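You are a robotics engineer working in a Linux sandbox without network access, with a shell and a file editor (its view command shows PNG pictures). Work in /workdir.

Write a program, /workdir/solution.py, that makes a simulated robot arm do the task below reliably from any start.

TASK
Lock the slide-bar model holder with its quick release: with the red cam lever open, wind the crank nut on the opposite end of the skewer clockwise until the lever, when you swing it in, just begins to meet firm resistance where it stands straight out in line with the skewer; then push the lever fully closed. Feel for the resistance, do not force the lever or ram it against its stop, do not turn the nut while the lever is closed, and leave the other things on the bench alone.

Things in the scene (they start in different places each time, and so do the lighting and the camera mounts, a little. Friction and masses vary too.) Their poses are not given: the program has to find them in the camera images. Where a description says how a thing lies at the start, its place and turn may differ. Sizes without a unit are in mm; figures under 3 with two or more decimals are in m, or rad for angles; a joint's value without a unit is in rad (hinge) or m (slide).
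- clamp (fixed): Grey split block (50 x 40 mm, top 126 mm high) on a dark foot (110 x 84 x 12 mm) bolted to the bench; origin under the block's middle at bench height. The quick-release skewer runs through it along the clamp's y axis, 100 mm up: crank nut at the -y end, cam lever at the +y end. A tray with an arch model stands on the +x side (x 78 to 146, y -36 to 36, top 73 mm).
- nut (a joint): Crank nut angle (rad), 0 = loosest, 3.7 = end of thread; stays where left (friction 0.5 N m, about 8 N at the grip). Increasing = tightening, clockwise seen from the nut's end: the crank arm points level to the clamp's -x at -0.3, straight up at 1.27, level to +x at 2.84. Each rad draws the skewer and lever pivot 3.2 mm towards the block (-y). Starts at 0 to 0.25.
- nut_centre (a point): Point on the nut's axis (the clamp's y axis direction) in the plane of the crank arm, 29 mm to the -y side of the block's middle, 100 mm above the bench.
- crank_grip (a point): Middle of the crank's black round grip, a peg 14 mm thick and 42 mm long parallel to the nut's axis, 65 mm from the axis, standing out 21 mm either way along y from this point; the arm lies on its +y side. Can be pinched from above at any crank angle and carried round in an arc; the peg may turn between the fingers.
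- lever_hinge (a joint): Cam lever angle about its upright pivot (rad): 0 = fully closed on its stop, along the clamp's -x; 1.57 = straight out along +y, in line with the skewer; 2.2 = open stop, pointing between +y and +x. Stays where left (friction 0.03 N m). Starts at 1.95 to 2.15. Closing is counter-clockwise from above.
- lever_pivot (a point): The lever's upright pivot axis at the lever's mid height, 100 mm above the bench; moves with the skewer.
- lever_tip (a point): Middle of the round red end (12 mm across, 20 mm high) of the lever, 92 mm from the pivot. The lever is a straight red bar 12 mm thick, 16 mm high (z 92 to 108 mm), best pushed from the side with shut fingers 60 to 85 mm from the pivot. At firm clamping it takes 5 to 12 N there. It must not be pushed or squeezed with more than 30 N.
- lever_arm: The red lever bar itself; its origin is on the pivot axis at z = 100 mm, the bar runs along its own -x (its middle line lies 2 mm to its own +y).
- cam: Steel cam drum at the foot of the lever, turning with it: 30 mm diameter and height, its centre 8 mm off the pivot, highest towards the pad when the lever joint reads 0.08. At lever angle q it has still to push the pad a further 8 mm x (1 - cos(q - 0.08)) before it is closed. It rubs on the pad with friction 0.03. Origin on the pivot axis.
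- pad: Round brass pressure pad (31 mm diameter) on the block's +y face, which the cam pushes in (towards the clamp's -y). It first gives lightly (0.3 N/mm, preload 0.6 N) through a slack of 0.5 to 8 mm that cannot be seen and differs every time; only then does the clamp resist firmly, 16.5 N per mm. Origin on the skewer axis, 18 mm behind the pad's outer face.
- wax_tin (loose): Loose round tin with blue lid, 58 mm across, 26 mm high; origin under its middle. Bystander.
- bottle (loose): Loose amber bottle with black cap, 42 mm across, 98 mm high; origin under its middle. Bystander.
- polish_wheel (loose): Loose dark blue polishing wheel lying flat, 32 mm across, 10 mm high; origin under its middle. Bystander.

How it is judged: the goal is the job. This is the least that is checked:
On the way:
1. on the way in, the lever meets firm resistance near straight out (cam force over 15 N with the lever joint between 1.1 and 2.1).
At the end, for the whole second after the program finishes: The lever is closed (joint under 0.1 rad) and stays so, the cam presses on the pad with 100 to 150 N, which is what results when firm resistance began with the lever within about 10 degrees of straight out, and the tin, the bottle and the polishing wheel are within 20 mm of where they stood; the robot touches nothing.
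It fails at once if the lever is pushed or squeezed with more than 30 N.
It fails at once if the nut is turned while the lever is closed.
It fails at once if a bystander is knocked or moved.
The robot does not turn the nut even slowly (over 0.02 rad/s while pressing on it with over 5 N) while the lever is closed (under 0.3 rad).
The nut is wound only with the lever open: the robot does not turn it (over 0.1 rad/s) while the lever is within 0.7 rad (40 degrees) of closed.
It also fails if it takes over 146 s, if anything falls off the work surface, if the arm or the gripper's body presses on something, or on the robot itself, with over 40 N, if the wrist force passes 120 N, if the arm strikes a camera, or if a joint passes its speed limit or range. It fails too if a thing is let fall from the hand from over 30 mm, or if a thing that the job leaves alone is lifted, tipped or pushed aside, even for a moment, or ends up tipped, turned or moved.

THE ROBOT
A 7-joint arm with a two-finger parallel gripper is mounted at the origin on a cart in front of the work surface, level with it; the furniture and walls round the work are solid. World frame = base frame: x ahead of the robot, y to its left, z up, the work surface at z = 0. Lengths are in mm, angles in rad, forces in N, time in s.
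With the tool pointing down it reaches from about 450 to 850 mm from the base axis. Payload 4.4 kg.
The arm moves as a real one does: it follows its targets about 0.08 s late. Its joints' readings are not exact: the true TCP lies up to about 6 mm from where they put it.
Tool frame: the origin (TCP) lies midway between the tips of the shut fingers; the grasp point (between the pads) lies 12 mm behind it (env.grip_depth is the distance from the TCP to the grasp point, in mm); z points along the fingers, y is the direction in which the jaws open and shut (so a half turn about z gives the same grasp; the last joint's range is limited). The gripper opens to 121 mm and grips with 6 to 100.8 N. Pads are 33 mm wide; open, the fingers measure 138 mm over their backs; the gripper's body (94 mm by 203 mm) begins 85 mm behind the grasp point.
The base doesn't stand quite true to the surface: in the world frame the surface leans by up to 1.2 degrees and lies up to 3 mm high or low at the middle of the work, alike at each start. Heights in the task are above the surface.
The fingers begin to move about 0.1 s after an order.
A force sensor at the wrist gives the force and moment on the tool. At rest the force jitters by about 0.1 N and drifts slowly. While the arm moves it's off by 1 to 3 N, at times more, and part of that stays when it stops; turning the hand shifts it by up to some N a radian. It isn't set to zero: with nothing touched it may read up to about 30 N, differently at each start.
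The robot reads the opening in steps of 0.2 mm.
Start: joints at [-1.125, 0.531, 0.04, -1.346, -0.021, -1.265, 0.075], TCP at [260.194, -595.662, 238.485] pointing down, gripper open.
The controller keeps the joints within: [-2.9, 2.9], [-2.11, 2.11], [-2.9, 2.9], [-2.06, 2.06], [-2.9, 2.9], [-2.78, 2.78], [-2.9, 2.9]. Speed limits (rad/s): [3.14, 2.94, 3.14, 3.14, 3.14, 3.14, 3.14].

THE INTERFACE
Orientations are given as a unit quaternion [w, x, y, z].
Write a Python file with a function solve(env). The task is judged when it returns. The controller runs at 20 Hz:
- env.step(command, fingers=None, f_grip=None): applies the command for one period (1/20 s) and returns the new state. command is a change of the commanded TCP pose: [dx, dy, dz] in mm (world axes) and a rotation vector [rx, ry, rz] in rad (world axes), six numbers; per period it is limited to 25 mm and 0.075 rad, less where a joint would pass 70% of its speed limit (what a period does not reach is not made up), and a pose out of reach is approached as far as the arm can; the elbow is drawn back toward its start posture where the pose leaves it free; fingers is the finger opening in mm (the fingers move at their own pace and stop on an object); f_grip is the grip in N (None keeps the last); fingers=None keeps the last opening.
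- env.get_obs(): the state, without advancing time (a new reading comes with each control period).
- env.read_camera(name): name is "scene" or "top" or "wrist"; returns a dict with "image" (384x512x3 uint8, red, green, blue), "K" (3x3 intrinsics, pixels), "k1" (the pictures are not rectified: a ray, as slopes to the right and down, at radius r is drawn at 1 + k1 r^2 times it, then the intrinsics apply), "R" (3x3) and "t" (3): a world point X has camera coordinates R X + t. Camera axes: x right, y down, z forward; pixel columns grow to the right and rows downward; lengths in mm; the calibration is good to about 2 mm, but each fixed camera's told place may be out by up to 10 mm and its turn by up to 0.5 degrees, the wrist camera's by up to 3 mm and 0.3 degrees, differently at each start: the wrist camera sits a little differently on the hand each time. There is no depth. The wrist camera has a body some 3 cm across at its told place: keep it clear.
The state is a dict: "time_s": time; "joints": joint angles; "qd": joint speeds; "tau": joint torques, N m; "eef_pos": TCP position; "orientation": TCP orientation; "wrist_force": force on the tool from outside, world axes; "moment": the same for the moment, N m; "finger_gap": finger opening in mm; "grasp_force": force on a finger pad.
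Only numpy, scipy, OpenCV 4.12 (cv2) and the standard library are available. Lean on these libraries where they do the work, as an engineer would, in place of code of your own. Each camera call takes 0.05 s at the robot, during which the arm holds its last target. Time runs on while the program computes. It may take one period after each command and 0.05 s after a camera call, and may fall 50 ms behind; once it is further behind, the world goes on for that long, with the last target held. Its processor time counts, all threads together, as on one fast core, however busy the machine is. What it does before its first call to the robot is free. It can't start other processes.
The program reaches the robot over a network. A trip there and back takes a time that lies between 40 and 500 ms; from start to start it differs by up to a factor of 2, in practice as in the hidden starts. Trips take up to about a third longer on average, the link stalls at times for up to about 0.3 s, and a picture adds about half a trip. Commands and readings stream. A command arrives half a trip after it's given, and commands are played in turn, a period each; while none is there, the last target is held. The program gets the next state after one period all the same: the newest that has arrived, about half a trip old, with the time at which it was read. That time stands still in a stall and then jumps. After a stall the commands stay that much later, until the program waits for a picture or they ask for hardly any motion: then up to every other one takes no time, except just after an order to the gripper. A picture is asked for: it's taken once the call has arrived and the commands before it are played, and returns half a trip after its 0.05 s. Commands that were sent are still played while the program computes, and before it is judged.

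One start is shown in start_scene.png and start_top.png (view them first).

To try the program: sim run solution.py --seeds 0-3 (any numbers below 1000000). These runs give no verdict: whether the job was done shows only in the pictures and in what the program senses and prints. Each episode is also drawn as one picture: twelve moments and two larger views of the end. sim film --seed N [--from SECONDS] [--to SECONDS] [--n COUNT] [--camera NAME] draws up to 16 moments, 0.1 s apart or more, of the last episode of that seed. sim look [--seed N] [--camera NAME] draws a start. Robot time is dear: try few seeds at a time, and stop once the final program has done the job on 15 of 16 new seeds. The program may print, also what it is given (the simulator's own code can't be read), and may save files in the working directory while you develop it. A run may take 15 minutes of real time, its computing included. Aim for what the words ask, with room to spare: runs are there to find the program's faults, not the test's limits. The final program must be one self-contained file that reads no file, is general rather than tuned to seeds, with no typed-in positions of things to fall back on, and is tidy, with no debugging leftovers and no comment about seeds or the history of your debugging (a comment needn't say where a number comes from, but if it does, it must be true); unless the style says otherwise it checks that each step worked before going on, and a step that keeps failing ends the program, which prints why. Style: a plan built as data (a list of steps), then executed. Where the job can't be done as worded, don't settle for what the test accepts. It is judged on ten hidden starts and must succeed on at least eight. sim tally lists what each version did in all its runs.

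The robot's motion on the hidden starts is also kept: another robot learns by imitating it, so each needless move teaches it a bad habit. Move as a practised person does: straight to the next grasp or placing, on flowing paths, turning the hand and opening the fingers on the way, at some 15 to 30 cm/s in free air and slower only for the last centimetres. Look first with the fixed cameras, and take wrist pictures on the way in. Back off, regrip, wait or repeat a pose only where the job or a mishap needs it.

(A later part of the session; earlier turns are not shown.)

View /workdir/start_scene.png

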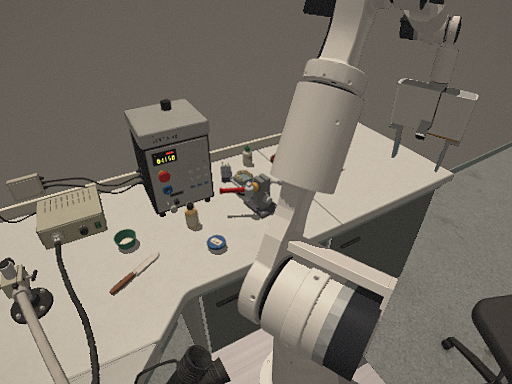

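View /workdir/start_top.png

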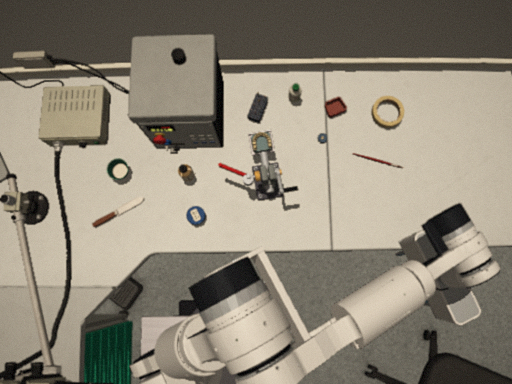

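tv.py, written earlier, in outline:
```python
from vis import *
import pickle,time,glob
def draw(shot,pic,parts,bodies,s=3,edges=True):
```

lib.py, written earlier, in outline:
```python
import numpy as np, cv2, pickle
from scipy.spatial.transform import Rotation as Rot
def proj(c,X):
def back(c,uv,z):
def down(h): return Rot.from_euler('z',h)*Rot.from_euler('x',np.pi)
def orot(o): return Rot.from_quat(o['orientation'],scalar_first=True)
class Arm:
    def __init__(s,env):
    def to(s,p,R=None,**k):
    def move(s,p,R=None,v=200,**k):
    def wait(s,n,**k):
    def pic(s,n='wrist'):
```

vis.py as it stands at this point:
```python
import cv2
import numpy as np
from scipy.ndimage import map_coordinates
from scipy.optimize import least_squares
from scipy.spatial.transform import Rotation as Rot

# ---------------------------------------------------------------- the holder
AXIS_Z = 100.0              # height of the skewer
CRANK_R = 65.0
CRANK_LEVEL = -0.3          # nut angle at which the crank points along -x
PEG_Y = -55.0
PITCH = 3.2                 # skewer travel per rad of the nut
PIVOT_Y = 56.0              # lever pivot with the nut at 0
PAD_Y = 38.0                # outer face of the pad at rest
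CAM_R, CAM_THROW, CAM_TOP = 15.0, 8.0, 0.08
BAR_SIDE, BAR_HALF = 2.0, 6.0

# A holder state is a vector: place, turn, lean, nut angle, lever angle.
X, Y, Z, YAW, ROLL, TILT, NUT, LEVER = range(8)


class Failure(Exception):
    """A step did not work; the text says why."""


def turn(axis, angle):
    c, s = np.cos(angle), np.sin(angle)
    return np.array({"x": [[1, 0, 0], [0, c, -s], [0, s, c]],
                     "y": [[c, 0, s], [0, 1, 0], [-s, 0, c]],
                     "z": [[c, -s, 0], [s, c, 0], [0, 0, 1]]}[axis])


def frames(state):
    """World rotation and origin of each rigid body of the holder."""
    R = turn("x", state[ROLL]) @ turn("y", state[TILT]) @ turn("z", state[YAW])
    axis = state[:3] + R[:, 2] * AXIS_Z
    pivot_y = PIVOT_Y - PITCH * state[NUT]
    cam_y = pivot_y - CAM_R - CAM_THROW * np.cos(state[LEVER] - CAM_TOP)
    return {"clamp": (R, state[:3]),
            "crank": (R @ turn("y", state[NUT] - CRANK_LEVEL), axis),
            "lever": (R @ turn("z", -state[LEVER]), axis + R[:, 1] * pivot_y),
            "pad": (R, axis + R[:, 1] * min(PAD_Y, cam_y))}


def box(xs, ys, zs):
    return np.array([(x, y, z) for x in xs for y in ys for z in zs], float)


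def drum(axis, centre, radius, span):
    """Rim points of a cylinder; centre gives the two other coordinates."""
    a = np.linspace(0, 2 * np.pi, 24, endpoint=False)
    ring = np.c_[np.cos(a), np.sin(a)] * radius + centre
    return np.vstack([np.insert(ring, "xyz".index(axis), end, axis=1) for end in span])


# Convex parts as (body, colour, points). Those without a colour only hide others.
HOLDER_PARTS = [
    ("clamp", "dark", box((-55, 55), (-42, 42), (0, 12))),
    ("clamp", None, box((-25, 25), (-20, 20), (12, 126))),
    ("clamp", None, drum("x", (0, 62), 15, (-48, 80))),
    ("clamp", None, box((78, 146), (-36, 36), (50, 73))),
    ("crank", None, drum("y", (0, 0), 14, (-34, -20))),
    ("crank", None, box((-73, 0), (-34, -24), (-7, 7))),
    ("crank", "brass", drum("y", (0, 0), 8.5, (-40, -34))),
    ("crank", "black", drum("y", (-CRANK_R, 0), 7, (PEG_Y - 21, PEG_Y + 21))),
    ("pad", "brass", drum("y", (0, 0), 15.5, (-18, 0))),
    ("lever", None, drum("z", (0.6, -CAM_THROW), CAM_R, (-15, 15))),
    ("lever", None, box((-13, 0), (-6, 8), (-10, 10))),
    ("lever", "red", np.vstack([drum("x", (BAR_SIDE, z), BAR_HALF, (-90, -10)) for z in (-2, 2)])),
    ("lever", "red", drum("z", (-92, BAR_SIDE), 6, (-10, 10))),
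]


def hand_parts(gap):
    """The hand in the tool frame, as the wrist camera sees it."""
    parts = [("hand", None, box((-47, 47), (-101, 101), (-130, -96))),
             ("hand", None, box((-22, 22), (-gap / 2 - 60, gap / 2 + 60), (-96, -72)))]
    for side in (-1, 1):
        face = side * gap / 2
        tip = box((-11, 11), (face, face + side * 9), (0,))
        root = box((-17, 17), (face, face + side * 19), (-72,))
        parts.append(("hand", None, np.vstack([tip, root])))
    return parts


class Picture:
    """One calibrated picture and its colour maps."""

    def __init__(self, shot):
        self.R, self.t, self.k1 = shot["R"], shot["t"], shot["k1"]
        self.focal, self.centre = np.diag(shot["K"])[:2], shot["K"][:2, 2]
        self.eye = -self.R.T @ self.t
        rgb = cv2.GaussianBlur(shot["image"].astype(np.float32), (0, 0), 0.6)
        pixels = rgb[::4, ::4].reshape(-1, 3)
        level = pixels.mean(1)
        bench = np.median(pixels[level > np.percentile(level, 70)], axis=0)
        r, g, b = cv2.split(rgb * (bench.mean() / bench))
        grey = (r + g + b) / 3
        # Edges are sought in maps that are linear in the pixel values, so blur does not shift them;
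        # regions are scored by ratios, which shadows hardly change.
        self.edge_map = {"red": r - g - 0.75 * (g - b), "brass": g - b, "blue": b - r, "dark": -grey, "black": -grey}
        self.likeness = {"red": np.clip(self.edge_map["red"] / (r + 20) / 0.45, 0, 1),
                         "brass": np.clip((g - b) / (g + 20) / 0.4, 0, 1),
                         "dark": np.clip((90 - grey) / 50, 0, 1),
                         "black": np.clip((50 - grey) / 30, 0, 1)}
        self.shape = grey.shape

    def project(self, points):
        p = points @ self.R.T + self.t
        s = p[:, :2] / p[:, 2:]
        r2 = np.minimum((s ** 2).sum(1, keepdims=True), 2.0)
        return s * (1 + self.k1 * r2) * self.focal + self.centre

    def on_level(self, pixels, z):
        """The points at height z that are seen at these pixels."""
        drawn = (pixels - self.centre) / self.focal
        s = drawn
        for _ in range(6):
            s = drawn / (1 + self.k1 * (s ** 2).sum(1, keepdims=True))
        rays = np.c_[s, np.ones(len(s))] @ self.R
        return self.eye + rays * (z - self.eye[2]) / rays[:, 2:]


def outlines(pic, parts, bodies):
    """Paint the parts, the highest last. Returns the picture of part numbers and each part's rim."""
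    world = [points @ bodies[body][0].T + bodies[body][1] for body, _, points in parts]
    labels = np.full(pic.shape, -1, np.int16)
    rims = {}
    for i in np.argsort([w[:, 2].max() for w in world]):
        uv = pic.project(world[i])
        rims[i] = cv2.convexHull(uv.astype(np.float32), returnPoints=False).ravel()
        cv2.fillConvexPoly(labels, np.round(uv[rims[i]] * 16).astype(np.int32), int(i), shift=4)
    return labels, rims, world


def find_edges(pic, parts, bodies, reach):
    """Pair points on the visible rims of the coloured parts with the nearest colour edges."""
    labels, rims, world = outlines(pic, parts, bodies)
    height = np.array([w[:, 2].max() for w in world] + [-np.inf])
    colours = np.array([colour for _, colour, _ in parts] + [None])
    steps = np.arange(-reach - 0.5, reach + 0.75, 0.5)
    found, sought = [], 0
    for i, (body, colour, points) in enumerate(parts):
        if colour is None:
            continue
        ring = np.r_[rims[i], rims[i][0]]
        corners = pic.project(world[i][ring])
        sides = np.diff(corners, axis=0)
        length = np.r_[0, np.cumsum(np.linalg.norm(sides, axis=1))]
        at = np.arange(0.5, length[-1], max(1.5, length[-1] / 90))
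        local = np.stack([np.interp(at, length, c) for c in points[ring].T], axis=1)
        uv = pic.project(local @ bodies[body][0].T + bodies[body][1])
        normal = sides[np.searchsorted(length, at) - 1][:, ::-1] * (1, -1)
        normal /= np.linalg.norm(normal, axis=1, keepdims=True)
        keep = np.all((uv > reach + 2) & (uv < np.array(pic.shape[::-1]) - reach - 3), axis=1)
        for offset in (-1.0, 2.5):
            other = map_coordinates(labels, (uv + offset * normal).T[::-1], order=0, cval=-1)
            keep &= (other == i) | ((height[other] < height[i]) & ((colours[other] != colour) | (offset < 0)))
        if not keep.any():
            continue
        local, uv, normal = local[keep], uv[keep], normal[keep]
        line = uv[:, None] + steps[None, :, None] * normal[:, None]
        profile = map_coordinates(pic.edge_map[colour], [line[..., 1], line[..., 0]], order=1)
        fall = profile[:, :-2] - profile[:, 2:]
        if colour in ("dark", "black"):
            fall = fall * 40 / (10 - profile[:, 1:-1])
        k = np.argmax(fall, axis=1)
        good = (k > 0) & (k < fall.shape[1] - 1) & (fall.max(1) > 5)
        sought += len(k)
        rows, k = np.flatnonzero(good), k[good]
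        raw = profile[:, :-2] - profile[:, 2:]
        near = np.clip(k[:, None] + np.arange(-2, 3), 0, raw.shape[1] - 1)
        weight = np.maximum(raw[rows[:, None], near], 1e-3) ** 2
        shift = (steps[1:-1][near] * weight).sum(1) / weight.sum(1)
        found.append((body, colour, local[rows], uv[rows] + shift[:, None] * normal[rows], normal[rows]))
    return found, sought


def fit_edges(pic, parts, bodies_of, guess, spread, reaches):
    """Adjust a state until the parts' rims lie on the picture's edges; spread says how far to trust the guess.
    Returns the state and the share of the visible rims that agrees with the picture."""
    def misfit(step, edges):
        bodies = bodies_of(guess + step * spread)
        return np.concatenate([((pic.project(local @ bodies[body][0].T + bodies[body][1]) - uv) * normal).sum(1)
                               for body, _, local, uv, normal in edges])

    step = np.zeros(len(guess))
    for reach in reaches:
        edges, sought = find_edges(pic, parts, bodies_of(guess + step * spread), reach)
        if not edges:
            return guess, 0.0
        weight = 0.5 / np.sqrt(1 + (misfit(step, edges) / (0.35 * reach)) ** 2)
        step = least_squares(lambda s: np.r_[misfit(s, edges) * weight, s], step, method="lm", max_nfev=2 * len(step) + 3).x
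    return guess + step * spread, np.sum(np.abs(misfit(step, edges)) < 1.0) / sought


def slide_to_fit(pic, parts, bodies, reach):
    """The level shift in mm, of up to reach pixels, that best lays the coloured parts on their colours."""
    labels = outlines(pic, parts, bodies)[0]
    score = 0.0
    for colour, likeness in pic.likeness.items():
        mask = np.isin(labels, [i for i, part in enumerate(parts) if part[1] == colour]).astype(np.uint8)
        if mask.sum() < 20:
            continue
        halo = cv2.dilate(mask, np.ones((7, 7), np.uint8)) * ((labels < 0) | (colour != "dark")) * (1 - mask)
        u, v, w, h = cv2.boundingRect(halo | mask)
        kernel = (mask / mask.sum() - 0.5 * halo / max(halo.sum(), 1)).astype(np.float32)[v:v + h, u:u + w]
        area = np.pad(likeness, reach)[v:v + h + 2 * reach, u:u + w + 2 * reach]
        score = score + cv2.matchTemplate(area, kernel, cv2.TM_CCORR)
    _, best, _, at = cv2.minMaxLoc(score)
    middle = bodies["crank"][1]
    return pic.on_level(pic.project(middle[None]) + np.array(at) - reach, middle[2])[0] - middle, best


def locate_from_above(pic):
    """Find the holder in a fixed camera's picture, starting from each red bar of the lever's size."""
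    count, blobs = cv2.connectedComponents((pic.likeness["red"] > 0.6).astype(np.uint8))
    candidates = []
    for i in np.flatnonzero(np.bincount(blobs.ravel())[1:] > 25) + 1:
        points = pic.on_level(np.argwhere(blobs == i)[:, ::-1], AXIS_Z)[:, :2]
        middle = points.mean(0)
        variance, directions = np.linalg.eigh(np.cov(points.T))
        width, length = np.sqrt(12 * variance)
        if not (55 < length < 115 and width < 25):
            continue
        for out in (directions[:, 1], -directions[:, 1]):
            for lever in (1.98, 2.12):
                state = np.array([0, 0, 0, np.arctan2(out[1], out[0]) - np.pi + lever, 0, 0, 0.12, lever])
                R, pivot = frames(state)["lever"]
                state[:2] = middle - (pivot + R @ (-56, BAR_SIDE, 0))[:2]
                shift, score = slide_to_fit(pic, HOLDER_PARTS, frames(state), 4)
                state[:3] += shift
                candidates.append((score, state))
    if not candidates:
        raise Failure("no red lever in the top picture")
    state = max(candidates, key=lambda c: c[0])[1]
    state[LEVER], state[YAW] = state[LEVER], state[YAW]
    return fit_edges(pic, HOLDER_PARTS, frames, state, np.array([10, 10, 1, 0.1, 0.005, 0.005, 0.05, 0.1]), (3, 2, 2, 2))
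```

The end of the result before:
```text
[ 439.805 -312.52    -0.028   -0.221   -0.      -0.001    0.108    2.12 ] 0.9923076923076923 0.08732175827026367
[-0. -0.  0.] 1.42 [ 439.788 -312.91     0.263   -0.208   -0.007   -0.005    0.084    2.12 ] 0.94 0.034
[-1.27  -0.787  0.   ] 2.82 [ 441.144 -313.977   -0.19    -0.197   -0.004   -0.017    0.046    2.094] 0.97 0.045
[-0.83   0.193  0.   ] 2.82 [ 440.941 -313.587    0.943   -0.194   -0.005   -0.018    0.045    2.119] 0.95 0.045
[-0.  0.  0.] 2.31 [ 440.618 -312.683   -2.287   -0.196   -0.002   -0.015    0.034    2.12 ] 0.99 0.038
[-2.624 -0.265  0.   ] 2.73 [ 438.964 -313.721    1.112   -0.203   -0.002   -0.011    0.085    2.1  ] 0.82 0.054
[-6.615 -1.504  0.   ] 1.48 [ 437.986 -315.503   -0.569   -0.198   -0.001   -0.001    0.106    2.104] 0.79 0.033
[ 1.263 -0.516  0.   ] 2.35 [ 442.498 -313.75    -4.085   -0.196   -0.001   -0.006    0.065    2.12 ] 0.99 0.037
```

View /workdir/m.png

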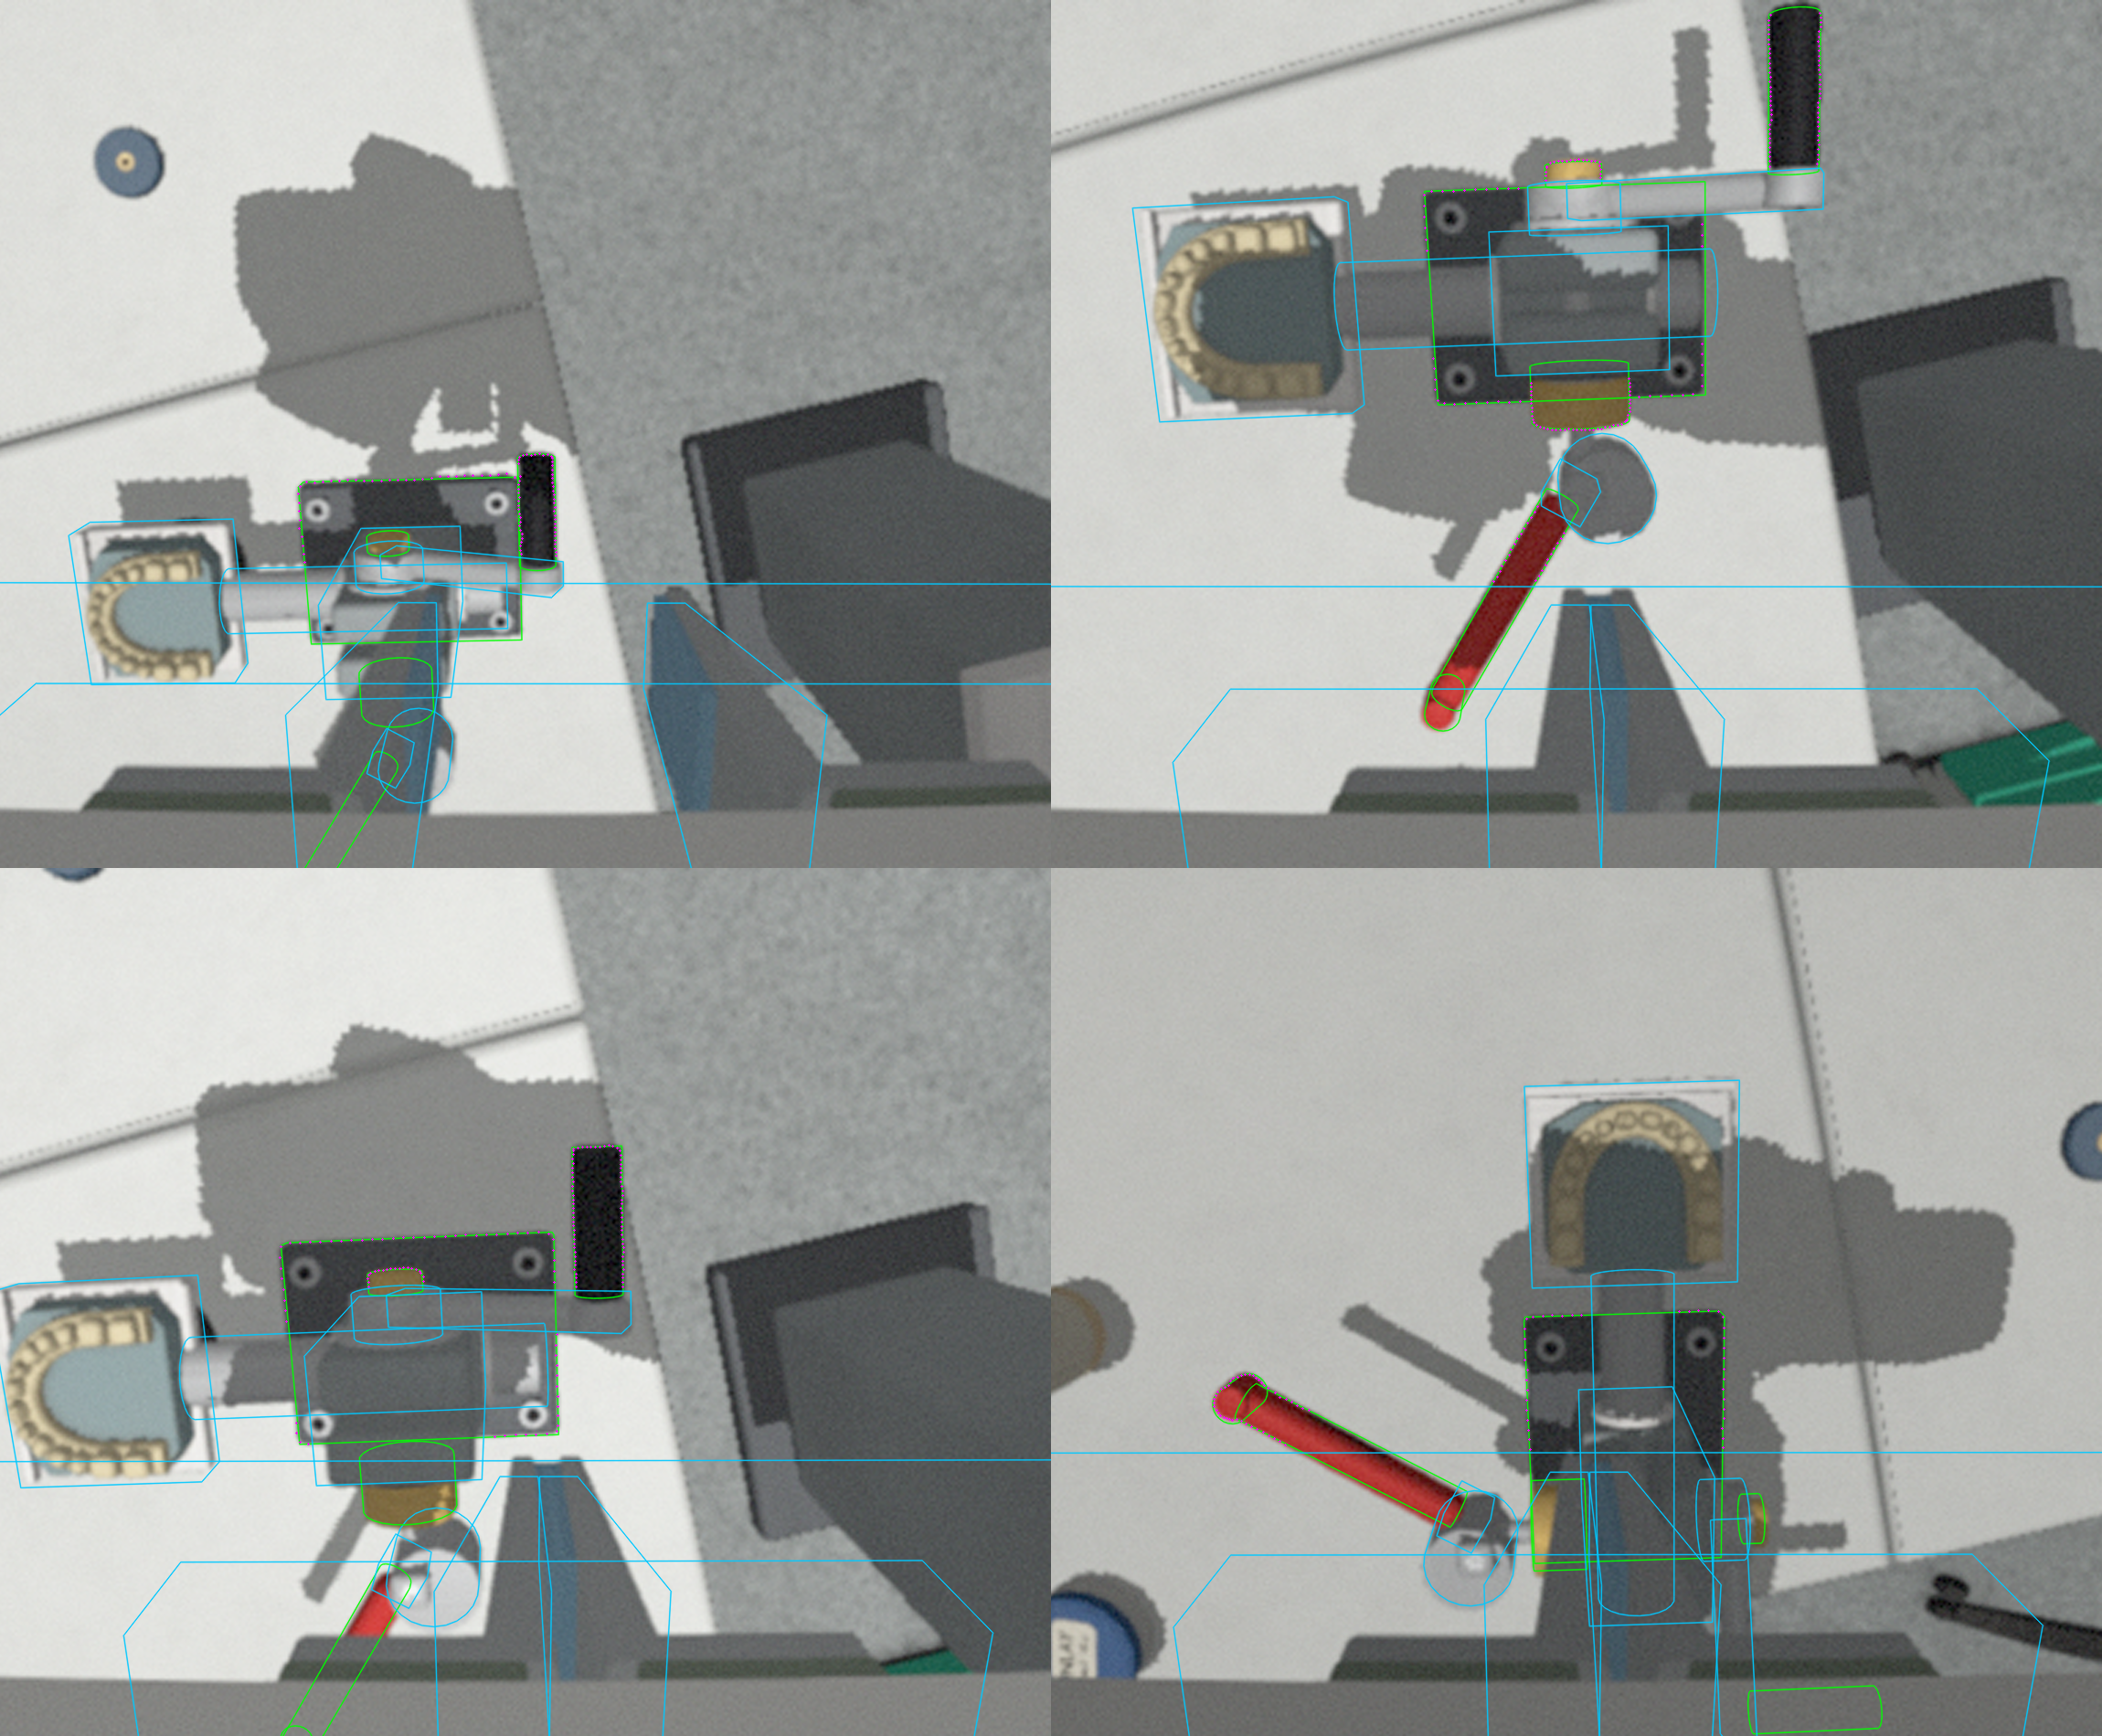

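```bash
cd /workdir; cat > fz.py <<'E'
from tv import *
L,P=pickle.load(open('d/e1.pkl','rb'))
D=pickle.load(open(glob.glob('d/start*')[0],'rb')); S=dict(D['wrist'],obs=D['obs'])
ims=[]
for sh in (S,P[3],P[4]):
    pic=Picture(sh);R,p=hand(sh)['hand'];g=sh['obs']['finger_gap'];s=5
    im=cv2.resize(sh['image'][:,:,::-1],None,fx=s,fy=s,interpolation=cv2.INTER_CUBIC);im=(255*(im/255)**.6).astype(np.uint8)
    for sd in(-1,1):
        Q=np.array([(x,sd*g/2,z) for x,z in [(13,0),(-13,0),(-16.5,-45),(16.5,-45)]])+(0,1.7,0)
        uv=(pic.project(Q@R.T+p)+.5)*s-.5
        cv2.polylines(im,[np.round(uv*16).astype(np.int32)],True,(0,255,0),1,cv2.LINE_AA,4)
    ims.append(im[205*s:305*s,90*s:450*s])
cv2.imwrite('m.png',np.vstack(ims))
E
python3 fz.py
```

View /workdir/m.png

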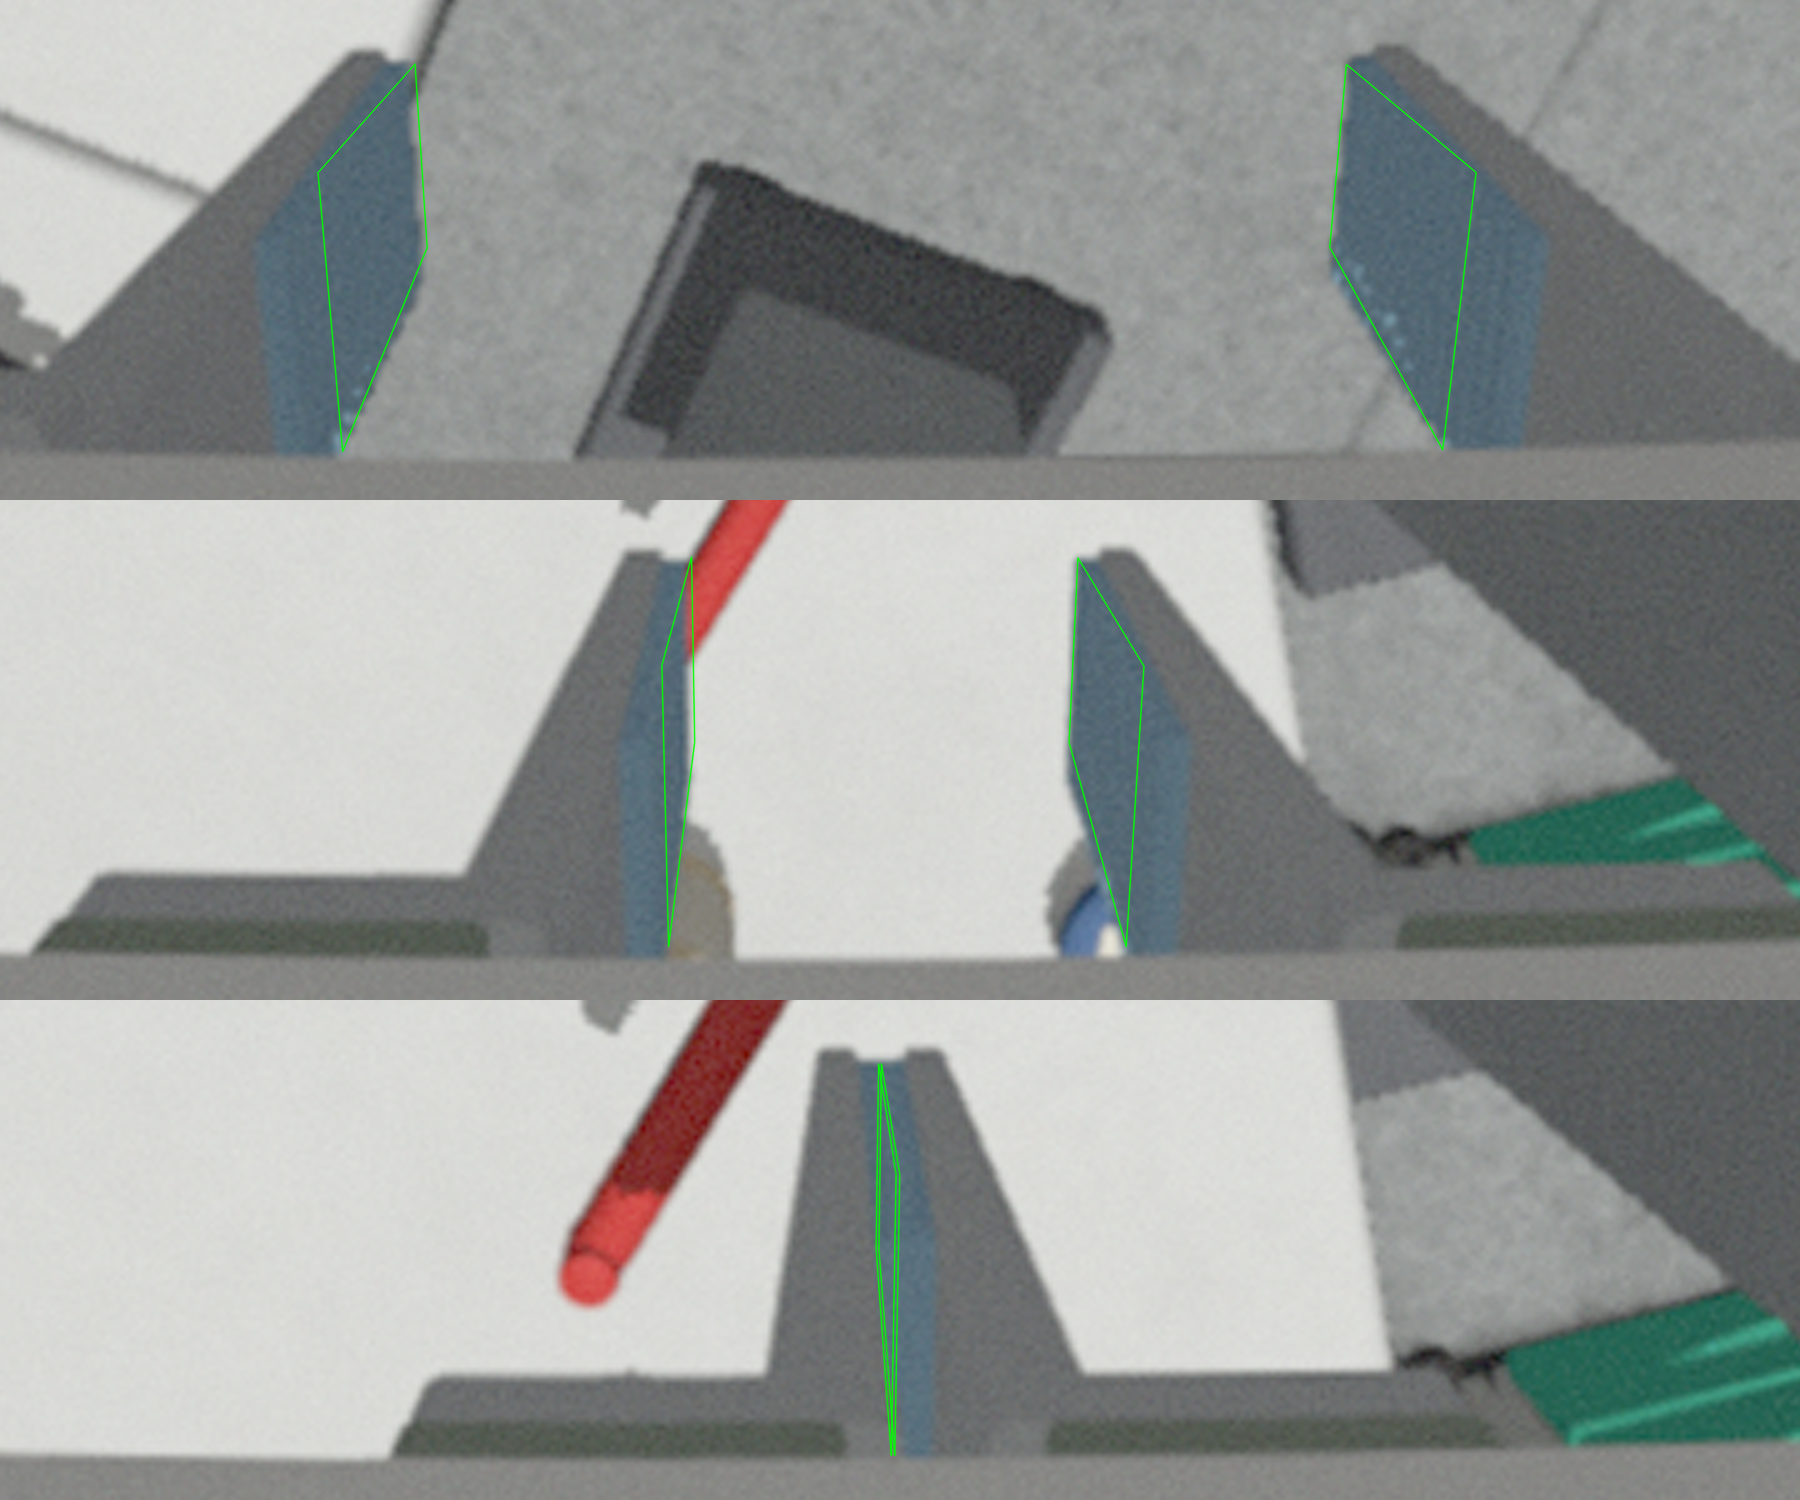

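```bash
cd /workdir; python3 - <<'E'
import re
s=open('vis.py').read()
a=s.index('def hand_parts'); b=s.index('class Picture')
s=s[:a]+'''def hand_parts(gap):
    """The hand in the tool frame, as far as the wrist camera sees it."""
    parts = [("hand", None, box((-47, 48), (-101, 101), (-160, -149))),
             ("hand", None, box((-17, 17), (-gap / 2 - 50, gap / 2 + 50), (-110, -82)))]
    for side in (-1, 1):
        face = side * gap / 2
        tip = box((-17.5, 17.5), (face - side, face + side * 10), (1,))
        root = box((-17.5, 17.5), (face - side, face + side * 15), (-84,))
        parts.append(("hand", None, np.vstack([tip, root])))
    return parts


def pad_parts(gap, PAD_HALF=15, th=3, ln=58):
    """The blue finger pads, and the gripper's body that hides their ends."""
    pads = [("hand", "blue", box((-PAD_HALF, PAD_HALF), (side * gap / 2, side * (gap / 2 + th)), (-ln, 0)))
            for side in (-1, 1)]
    return pads + hand_parts(gap)[:1]


'''+s[b:]
s=s.replace("    state[LEVER], state[YAW] = state[LEVER], state[YAW]\n","")
open('vis.py','w').write(s)
E
cat > fz.py <<'E'
from tv import *
L,P=pickle.load(open('d/e1.pkl','rb'))
D=pickle.load(open(glob.glob('d/start*')[0],'rb')); S=dict(D['wrist'],obs=D['obs'])
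ims=[]
for dims in [(15,3,58),(16.5,3,58),(14,3,58),(15,2.5,58),(15,3,56),(15,3,60),(15,3,62),(14,3,60)]:
  for sh in (S,P[2],P[3]):
    pic=Picture(sh);R,p=hand(sh)['hand'];g=sh['obs']['finger_gap'];parts=pad_parts(g,*dims)
    B=lambda s:{'hand':(R,p+R@s)}
    s,q=fit_edges(pic,parts,B,np.zeros(3),np.array([3,3,3.]),(7,4,2,2))
    E=find_edges(pic,parts,B(s),2)[0];r=np.concatenate([((pic.project(l@R.T+p+R@s)-uv)*n).sum(1) for b,c,l,uv,n in E])
    print(dims,s,round(q,2),np.abs(r).mean().round(3))
    ims.append(draw(sh,pic,parts,B(s),5)[205*5:305*5,90*5:450*5])
cv2.imwrite('m.png',np.vstack(ims[:3]))
E
python3 fz.py
cat > tt.py <<'E'
from tv import *
D=pickle.load(open(glob.glob('d/start*')[0],'rb'));c=D['top']
ref=cv2.cvtColor(c['image'],cv2.COLOR_RGB2GRAY);ims=[];orb=cv2.SIFT_create()
m=np.zeros_like(ref);m[20:200,20:235]=255;m[60:135,235:420]=255
k0,d0=orb.detectAndCompute(ref,m)
for i in range(48):
    im=cv2.imread(f'looks/top_{i}.png')[:,:,::-1].copy();g=cv2.cvtColor(im,cv2.COLOR_RGB2GRAY)
    k1,d1=orb.detectAndCompute(g,None);M=[a for a,b in cv2.BFMatcher().knnMatch(d0,d1,k=2) if a.distance<.75*b.distance]
    A,_=cv2.estimateAffinePartial2D(np.float32([k1[a.trainIdx].pt for a in M]),np.float32([k0[a.queryIdx].pt for a in M]))
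    sh=dict(c,image=cv2.warpAffine(im,A,(512,384),flags=cv2.INTER_CUBIC,borderMode=cv2.BORDER_REPLICATE));pic=Picture(sh)
    s,q=locate_from_above(pic)
    cl=1e9
    for a in np.arange(1.5,2.3,.05):
        t=s.copy();t[LEVER]=a;t[NUT]=1;R,p=frames(t)['lever'];tcp=p+R@(-62,-6,0);d=(turn('z',-.08)@R.T@(np.array([682,-88,100])-tcp))[:2]
        cl=min(cl,np.linalg.norm(np.maximum(np.abs(d)-(47,101.5),0)))
    t[LEVER]=0;R,p=frames(t)['lever'];r=np.linalg.norm((p+R@(-62,-6,0))[:2])
    print(i,s[[0,1,3,6,7]],round(q,2),'clear',round(cl),'rmin',round(r))
    u,v=pic.project(s[None,:3])[0].astype(int);ims.append(draw(sh,pic,HOLDER_PARTS,frames(s),2,False)[2*v-140:2*v+80,2*u-140:2*u+100])
cv2.imwrite('m2.png',np.vstack([np.hstack(ims[i:i+8]) for i in range(0,48,8)]))
E
python3 tt.py
```

View /workdir/m2.png

```text
(15, 3, 58) [-0.646  1.633 -0.39 ] 0.85 0.576
(15, 3, 58) [-1.403  1.301 -0.2  ] 0.99 0.286
(15, 3, 58) [-1.82   1.297 -0.159] 0.98 0.367
(16.5, 3, 58) [-1.866  1.562 -0.181] 0.6 0.709
(16.5, 3, 58) [-2.551  1.305 -0.052] 0.89 0.45
(16.5, 3, 58) [-3.029  1.299 -0.092] 0.91 0.472
(14, 3, 58) [ 0.426  1.597 -0.531] 0.69 0.581
(14, 3, 58) [-0.629  1.306 -0.185] 0.91 0.416
(14, 3, 58) [-0.967  1.296 -0.202] 0.91 0.476
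(15, 2.5, 58) [-0.102  1.537 -1.244] 0.89 0.515
(15, 2.5, 58) [-0.413  1.198 -2.02 ] 0.97 0.319
(15, 2.5, 58) [-0.786  1.171 -2.002] 0.95 0.321
(15, 3, 56) [-0.635  1.585 -1.784] 0.99 0.318
(15, 3, 56) [-1.342  1.313 -1.399] 0.99 0.2
(15, 3, 56) [-1.799  1.298 -1.347] 0.99 0.273
(15, 3, 60) [-0.591  1.637  1.145] 0.6 0.726
(15, 3, 60) [-1.436  1.291  0.801] 0.92 0.432
(15, 3, 60) [-1.857  1.276  0.707] 0.94 0.499
(15, 3, 62) [-0.645  1.576 -2.049] 0.82 0.349
(15, 3, 62) [-1.345  1.287  0.905] 0.77 0.521
(15, 3, 62) [-1.774  1.279  1.127] 0.75 0.575
(14, 3, 60) [ 0.202  1.34  -0.019] 0.45 0.853
(14, 3, 60) [-0.589  1.298  0.544] 0.87 0.553
(14, 3, 60) [-0.962  1.287  0.515] 0.85 0.582
0 [ 439.937 -312.52    -0.221    0.107    2.12 ] 1.0 clear 140 rmin 465
1 [ 487.623 -192.475   -0.212    0.124    1.963] 0.89 clear 42 rmin 457
2 [ 505.911 -326.029   -0.522    0.108    2.075] 0.9 clear 109 rmin 539
3 [ 574.362 -360.442    0.055    0.122    1.971] 0.91 clear 98 rmin 600
4 [ 465.25  -326.002   -0.244    0.123    2.071] 0.91 clear 128 rmin 494
5 [ 431.571 -346.617   -0.242    0.097    2.117] 0.96 clear 167 rmin 478
6 [ 527.168 -240.407    0.303    0.137    1.972] 0.94 clear 50 rmin 502
7 [ 524.34  -212.157    0.183    0.118    2.068] 0.95 clear 34 rmin 488
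8 [ 435.693 -282.679   -0.266    0.105    2.012] 0.95 clear 125 rmin 447
9 [ 548.956 -253.501    0.277    0.109    2.01 ] 0.91 clear 38 rmin 527
10 [ 428.199 -355.458   -0.329    0.112    2.127] 0.97 clear 174 rmin 482
11 [ 466.805 -292.975   -0.164    0.142    2.097] 0.92 clear 109 rmin 476
12 [ 474.375 -349.155   -0.055    0.135    2.123] 0.9 clear 144 rmin 512
13 [ 492.958 -155.001   -0.079    0.138    2.138] 0.94 clear 39 rmin 447
14 [ 504.978 -248.566    0.09     0.124    2.068] 0.94 clear 63 rmin 486
15 [ 504.548 -316.185    0.197    0.132    2.129] 0.98 clear 109 rmin 518
16 [ 583.1   -261.686    0.488    0.11     2.107] 0.86 clear 29 rmin 564
17 [ 528.325 -225.68     0.153    0.124    1.96 ] 0.96 clear 34 rmin 497
18 [ 522.414 -243.245    0.02     0.12     1.966] 0.93 clear 42 rmin 500
19 [ 496.11  -186.43     0.038    0.103    2.112] 0.97 clear 45 rmin 455
20 [ 498.857 -293.19     0.234    0.107    2.055] 0.93 clear 100 rmin 501
21 [ 508.814 -202.003   -0.162    0.138    2.099] 0.94 clear 27 rmin 478
22 [ 496.29  -200.432    0.102    0.098    1.995] 0.91 clear 52 rmin 459
23 [ 510.97  -157.648   -0.074    0.122    2.022] 0.9 clear 21 rmin 465
24 [ 503.037 -243.388   -0.188    0.121    2.106] 0.94 clear 50 rmin 488
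25 [ 495.696 -246.129   -0.174    0.098    1.975] 0.95 clear 58 rmin 481
26 [ 447.283 -313.622   -0.701    0.107    1.959] 0.98 clear 135 rmin 491
27 [ 512.647 -270.221   -0.179    0.118    2.125] 0.9 clear 58 rmin 507
28 [ 479.659 -269.641    0.198    0.124    2.113] 0.9 clear 101 rmin 473
29 [ 493.385 -184.318   -0.102    0.092    1.963] 0.89 clear 40 rmin 456
30 [ 441.885 -241.856   -0.542    0.118    2.087] 0.91 clear 91 rmin 446
31 [ 580.949 -264.32     0.239    0.142    2.015] 0.86 clear 21 rmin 561
32 [ 498.442 -253.633    0.201    0.126    2.073] 0.94 clear 77 rmin 482
33 [ 497.252 -265.796   -0.031    0.107    1.994] 0.91 clear 73 rmin 488
34 [ 531.733 -298.308    0.093    0.114    2.114] 0.98 clear 73 rmin 532
35 [ 479.899 -300.833    0.18     0.136    2.12 ] 0.94 clear 117 rmin 489
36 [ 440.909 -319.706   -0.321    0.111    1.965] 0.95 clear 140 rmin 472
37 [ 431.79  -292.754   -0.259    0.102    1.962] 0.88 clear 134 rmin 448
38 [ 548.58  -291.608    0.174    0.116    2.064] 0.93 clear 60 rmin 544
39 [ 456.053 -176.879   -0.182    0.127    2.09 ] 0.91 clear 71 rmin 421
40 [ 481.84  -234.535   -0.335    0.12     2.08 ] 0.97 clear 58 rmin 470
41 [ 555.489 -370.481    0.158    0.109    2.086] 0.92 clear 118 rmin 590
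42 [ 548.488 -216.564    0.188    0.108    2.07 ] 0.88 clear 15 rmin 512
43 [ 509.123 -361.016   -0.347    0.104    2.058] 0.87 clear 140 rmin 553
44 [ 587.031 -206.38     0.177    0.123    2.08 ] 0.97 clear 0 rmin 545
45 [ 468.856 -242.284   -0.306    0.11     2.085] 0.94 clear 75 rmin 460
46 [ 521.928 -294.758    0.251    0.12     2.103] 0.9 clear 84 rmin 522
47 [ 584.051 -224.663    0.281    0.116    1.975] 0.87 clear 0 rmin 548
```

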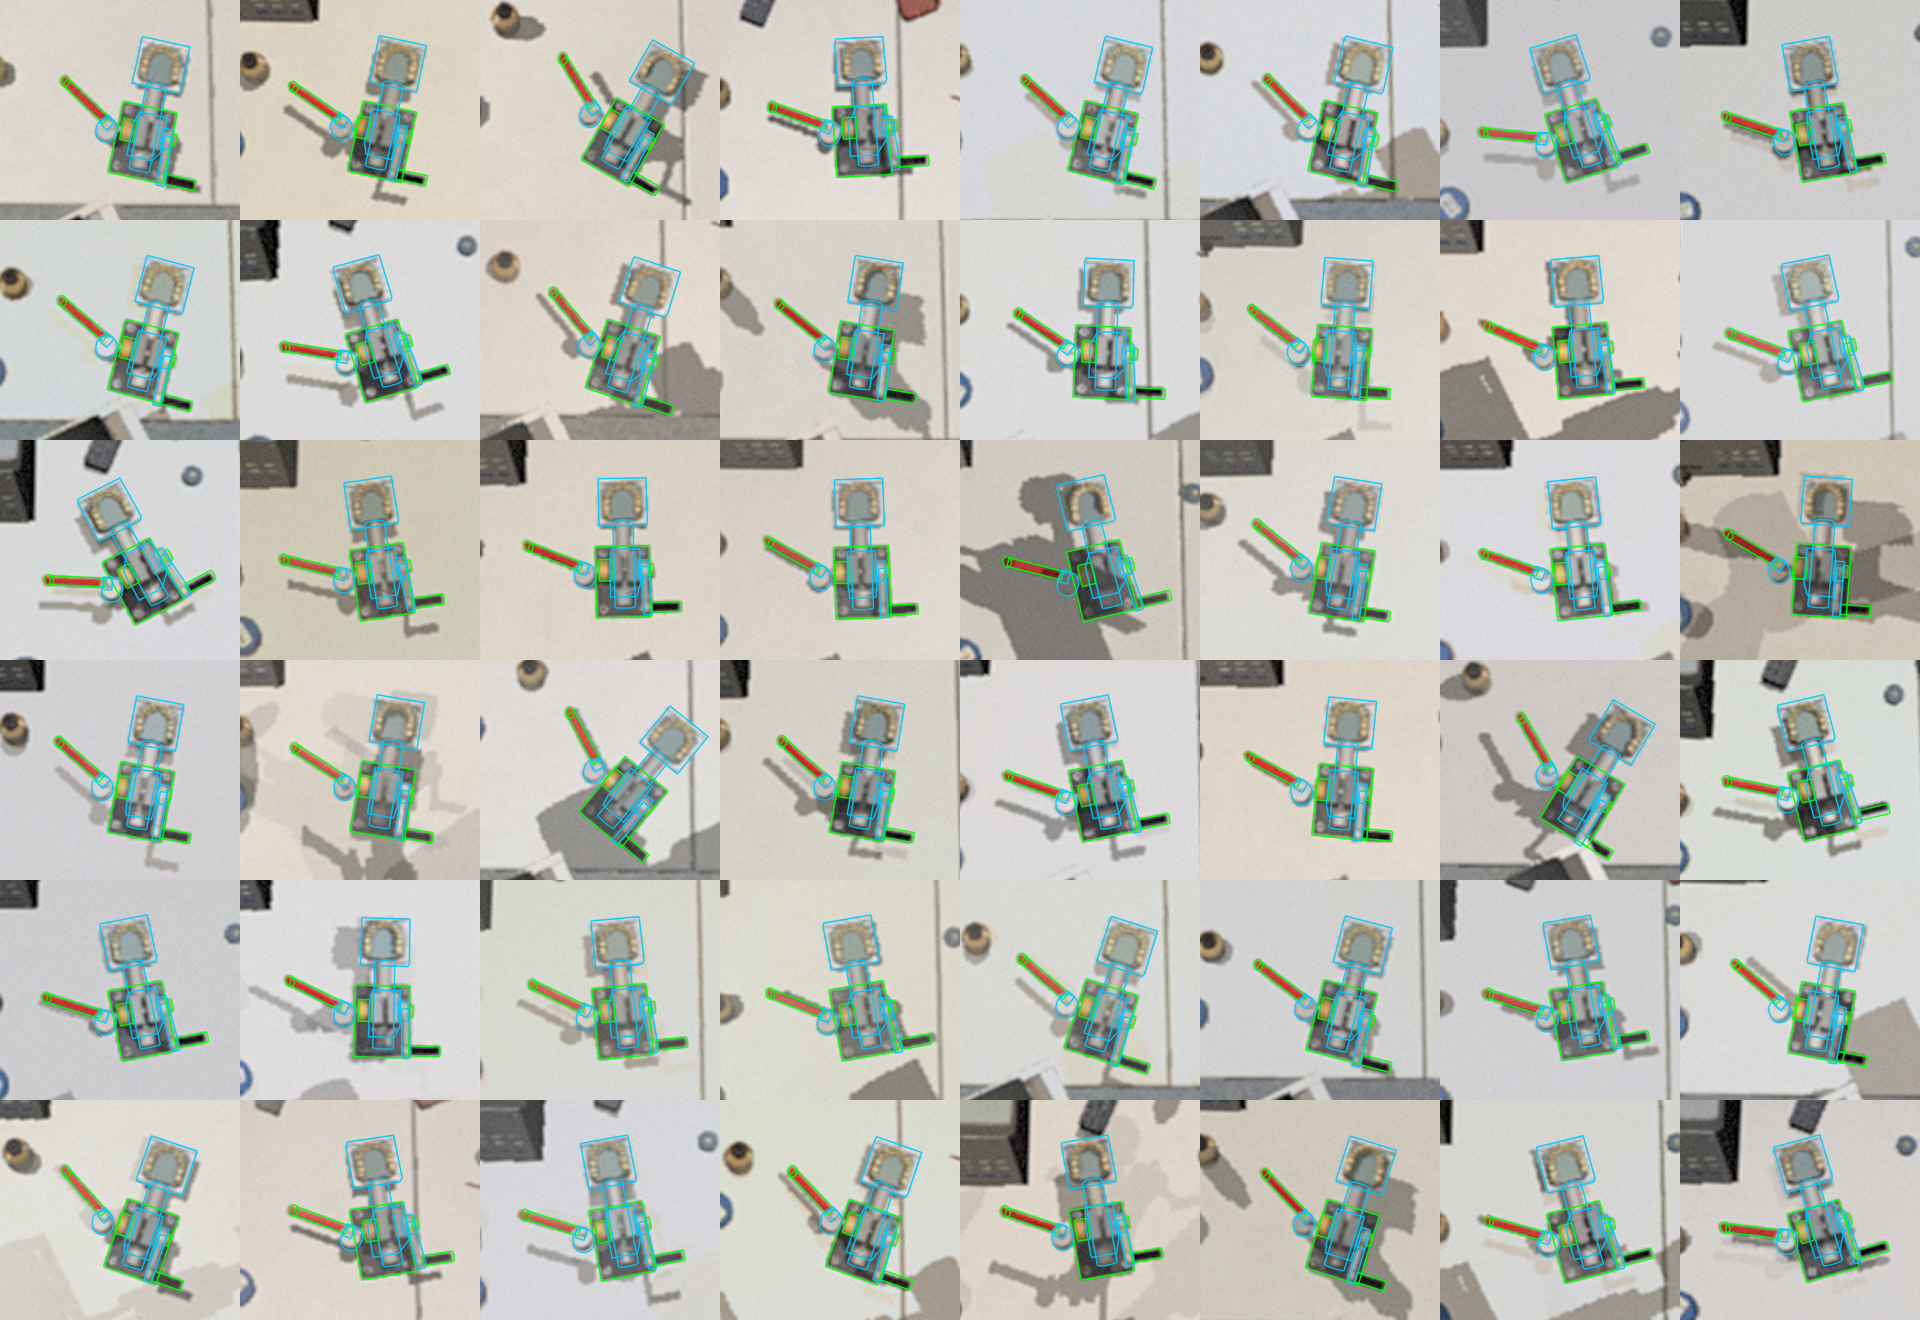

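```bash
cd /workdir; cat > fk.py <<'E'
from lib import *
from scipy.optimize import least_squares
def fk(q,p,sg=(1,1,1,-1,1,1,1)):
    R=np.eye(3);P=np.zeros(3)
    for i,(ax,t) in enumerate(zip('zyzyzyz',[(0,0,p[0]),(0,0,0),(p[4],0,p[1]),(0,0,0),(p[5],0,p[2]),(0,0,0),(p[6],0,p[3])])):
        R=R@Rot.from_euler(ax,sg[i]*q[i]).as_matrix();P=P+R@t
    return P,R
L,P=pickle.load(open('d/e1.pkl','rb'))
for sg in [(1,1,1,-1,1,-1,1),(1,1,1,-1,1,1,1)]:
    r=least_squares(lambda p:np.concatenate([fk(l['joints'],p,sg)[0]-l['eef_pos'] for l in L[::5]]),[300,400,400,300,0,0,0]);print(r.x,np.abs(r.fun).max())
    if np.abs(r.fun).max()<3:
        p=r.x
        for z in (86,110,150):
          for lean in (0,.15,.26):
            s=least_squares(lambda v:(fk([0,v[0],0,-2.06,0,-(np.pi+lean-v[0]-2.06),0],p,sg)[0][2]-z),[.4]).x
            print(z,lean,fk([0,s[0],0,-2.06,0,-(np.pi+lean-s[0]-2.06),0],p,sg)[0])
E
python3 fk.py
```

```text
[2745.9    538.89   355.172 2899.43    -5.168  -29.671  -39.122] 41.40336007878852
[-92.38  627.159 387.023  38.81   19.774 147.432 -37.662] 45.68159542274856
```

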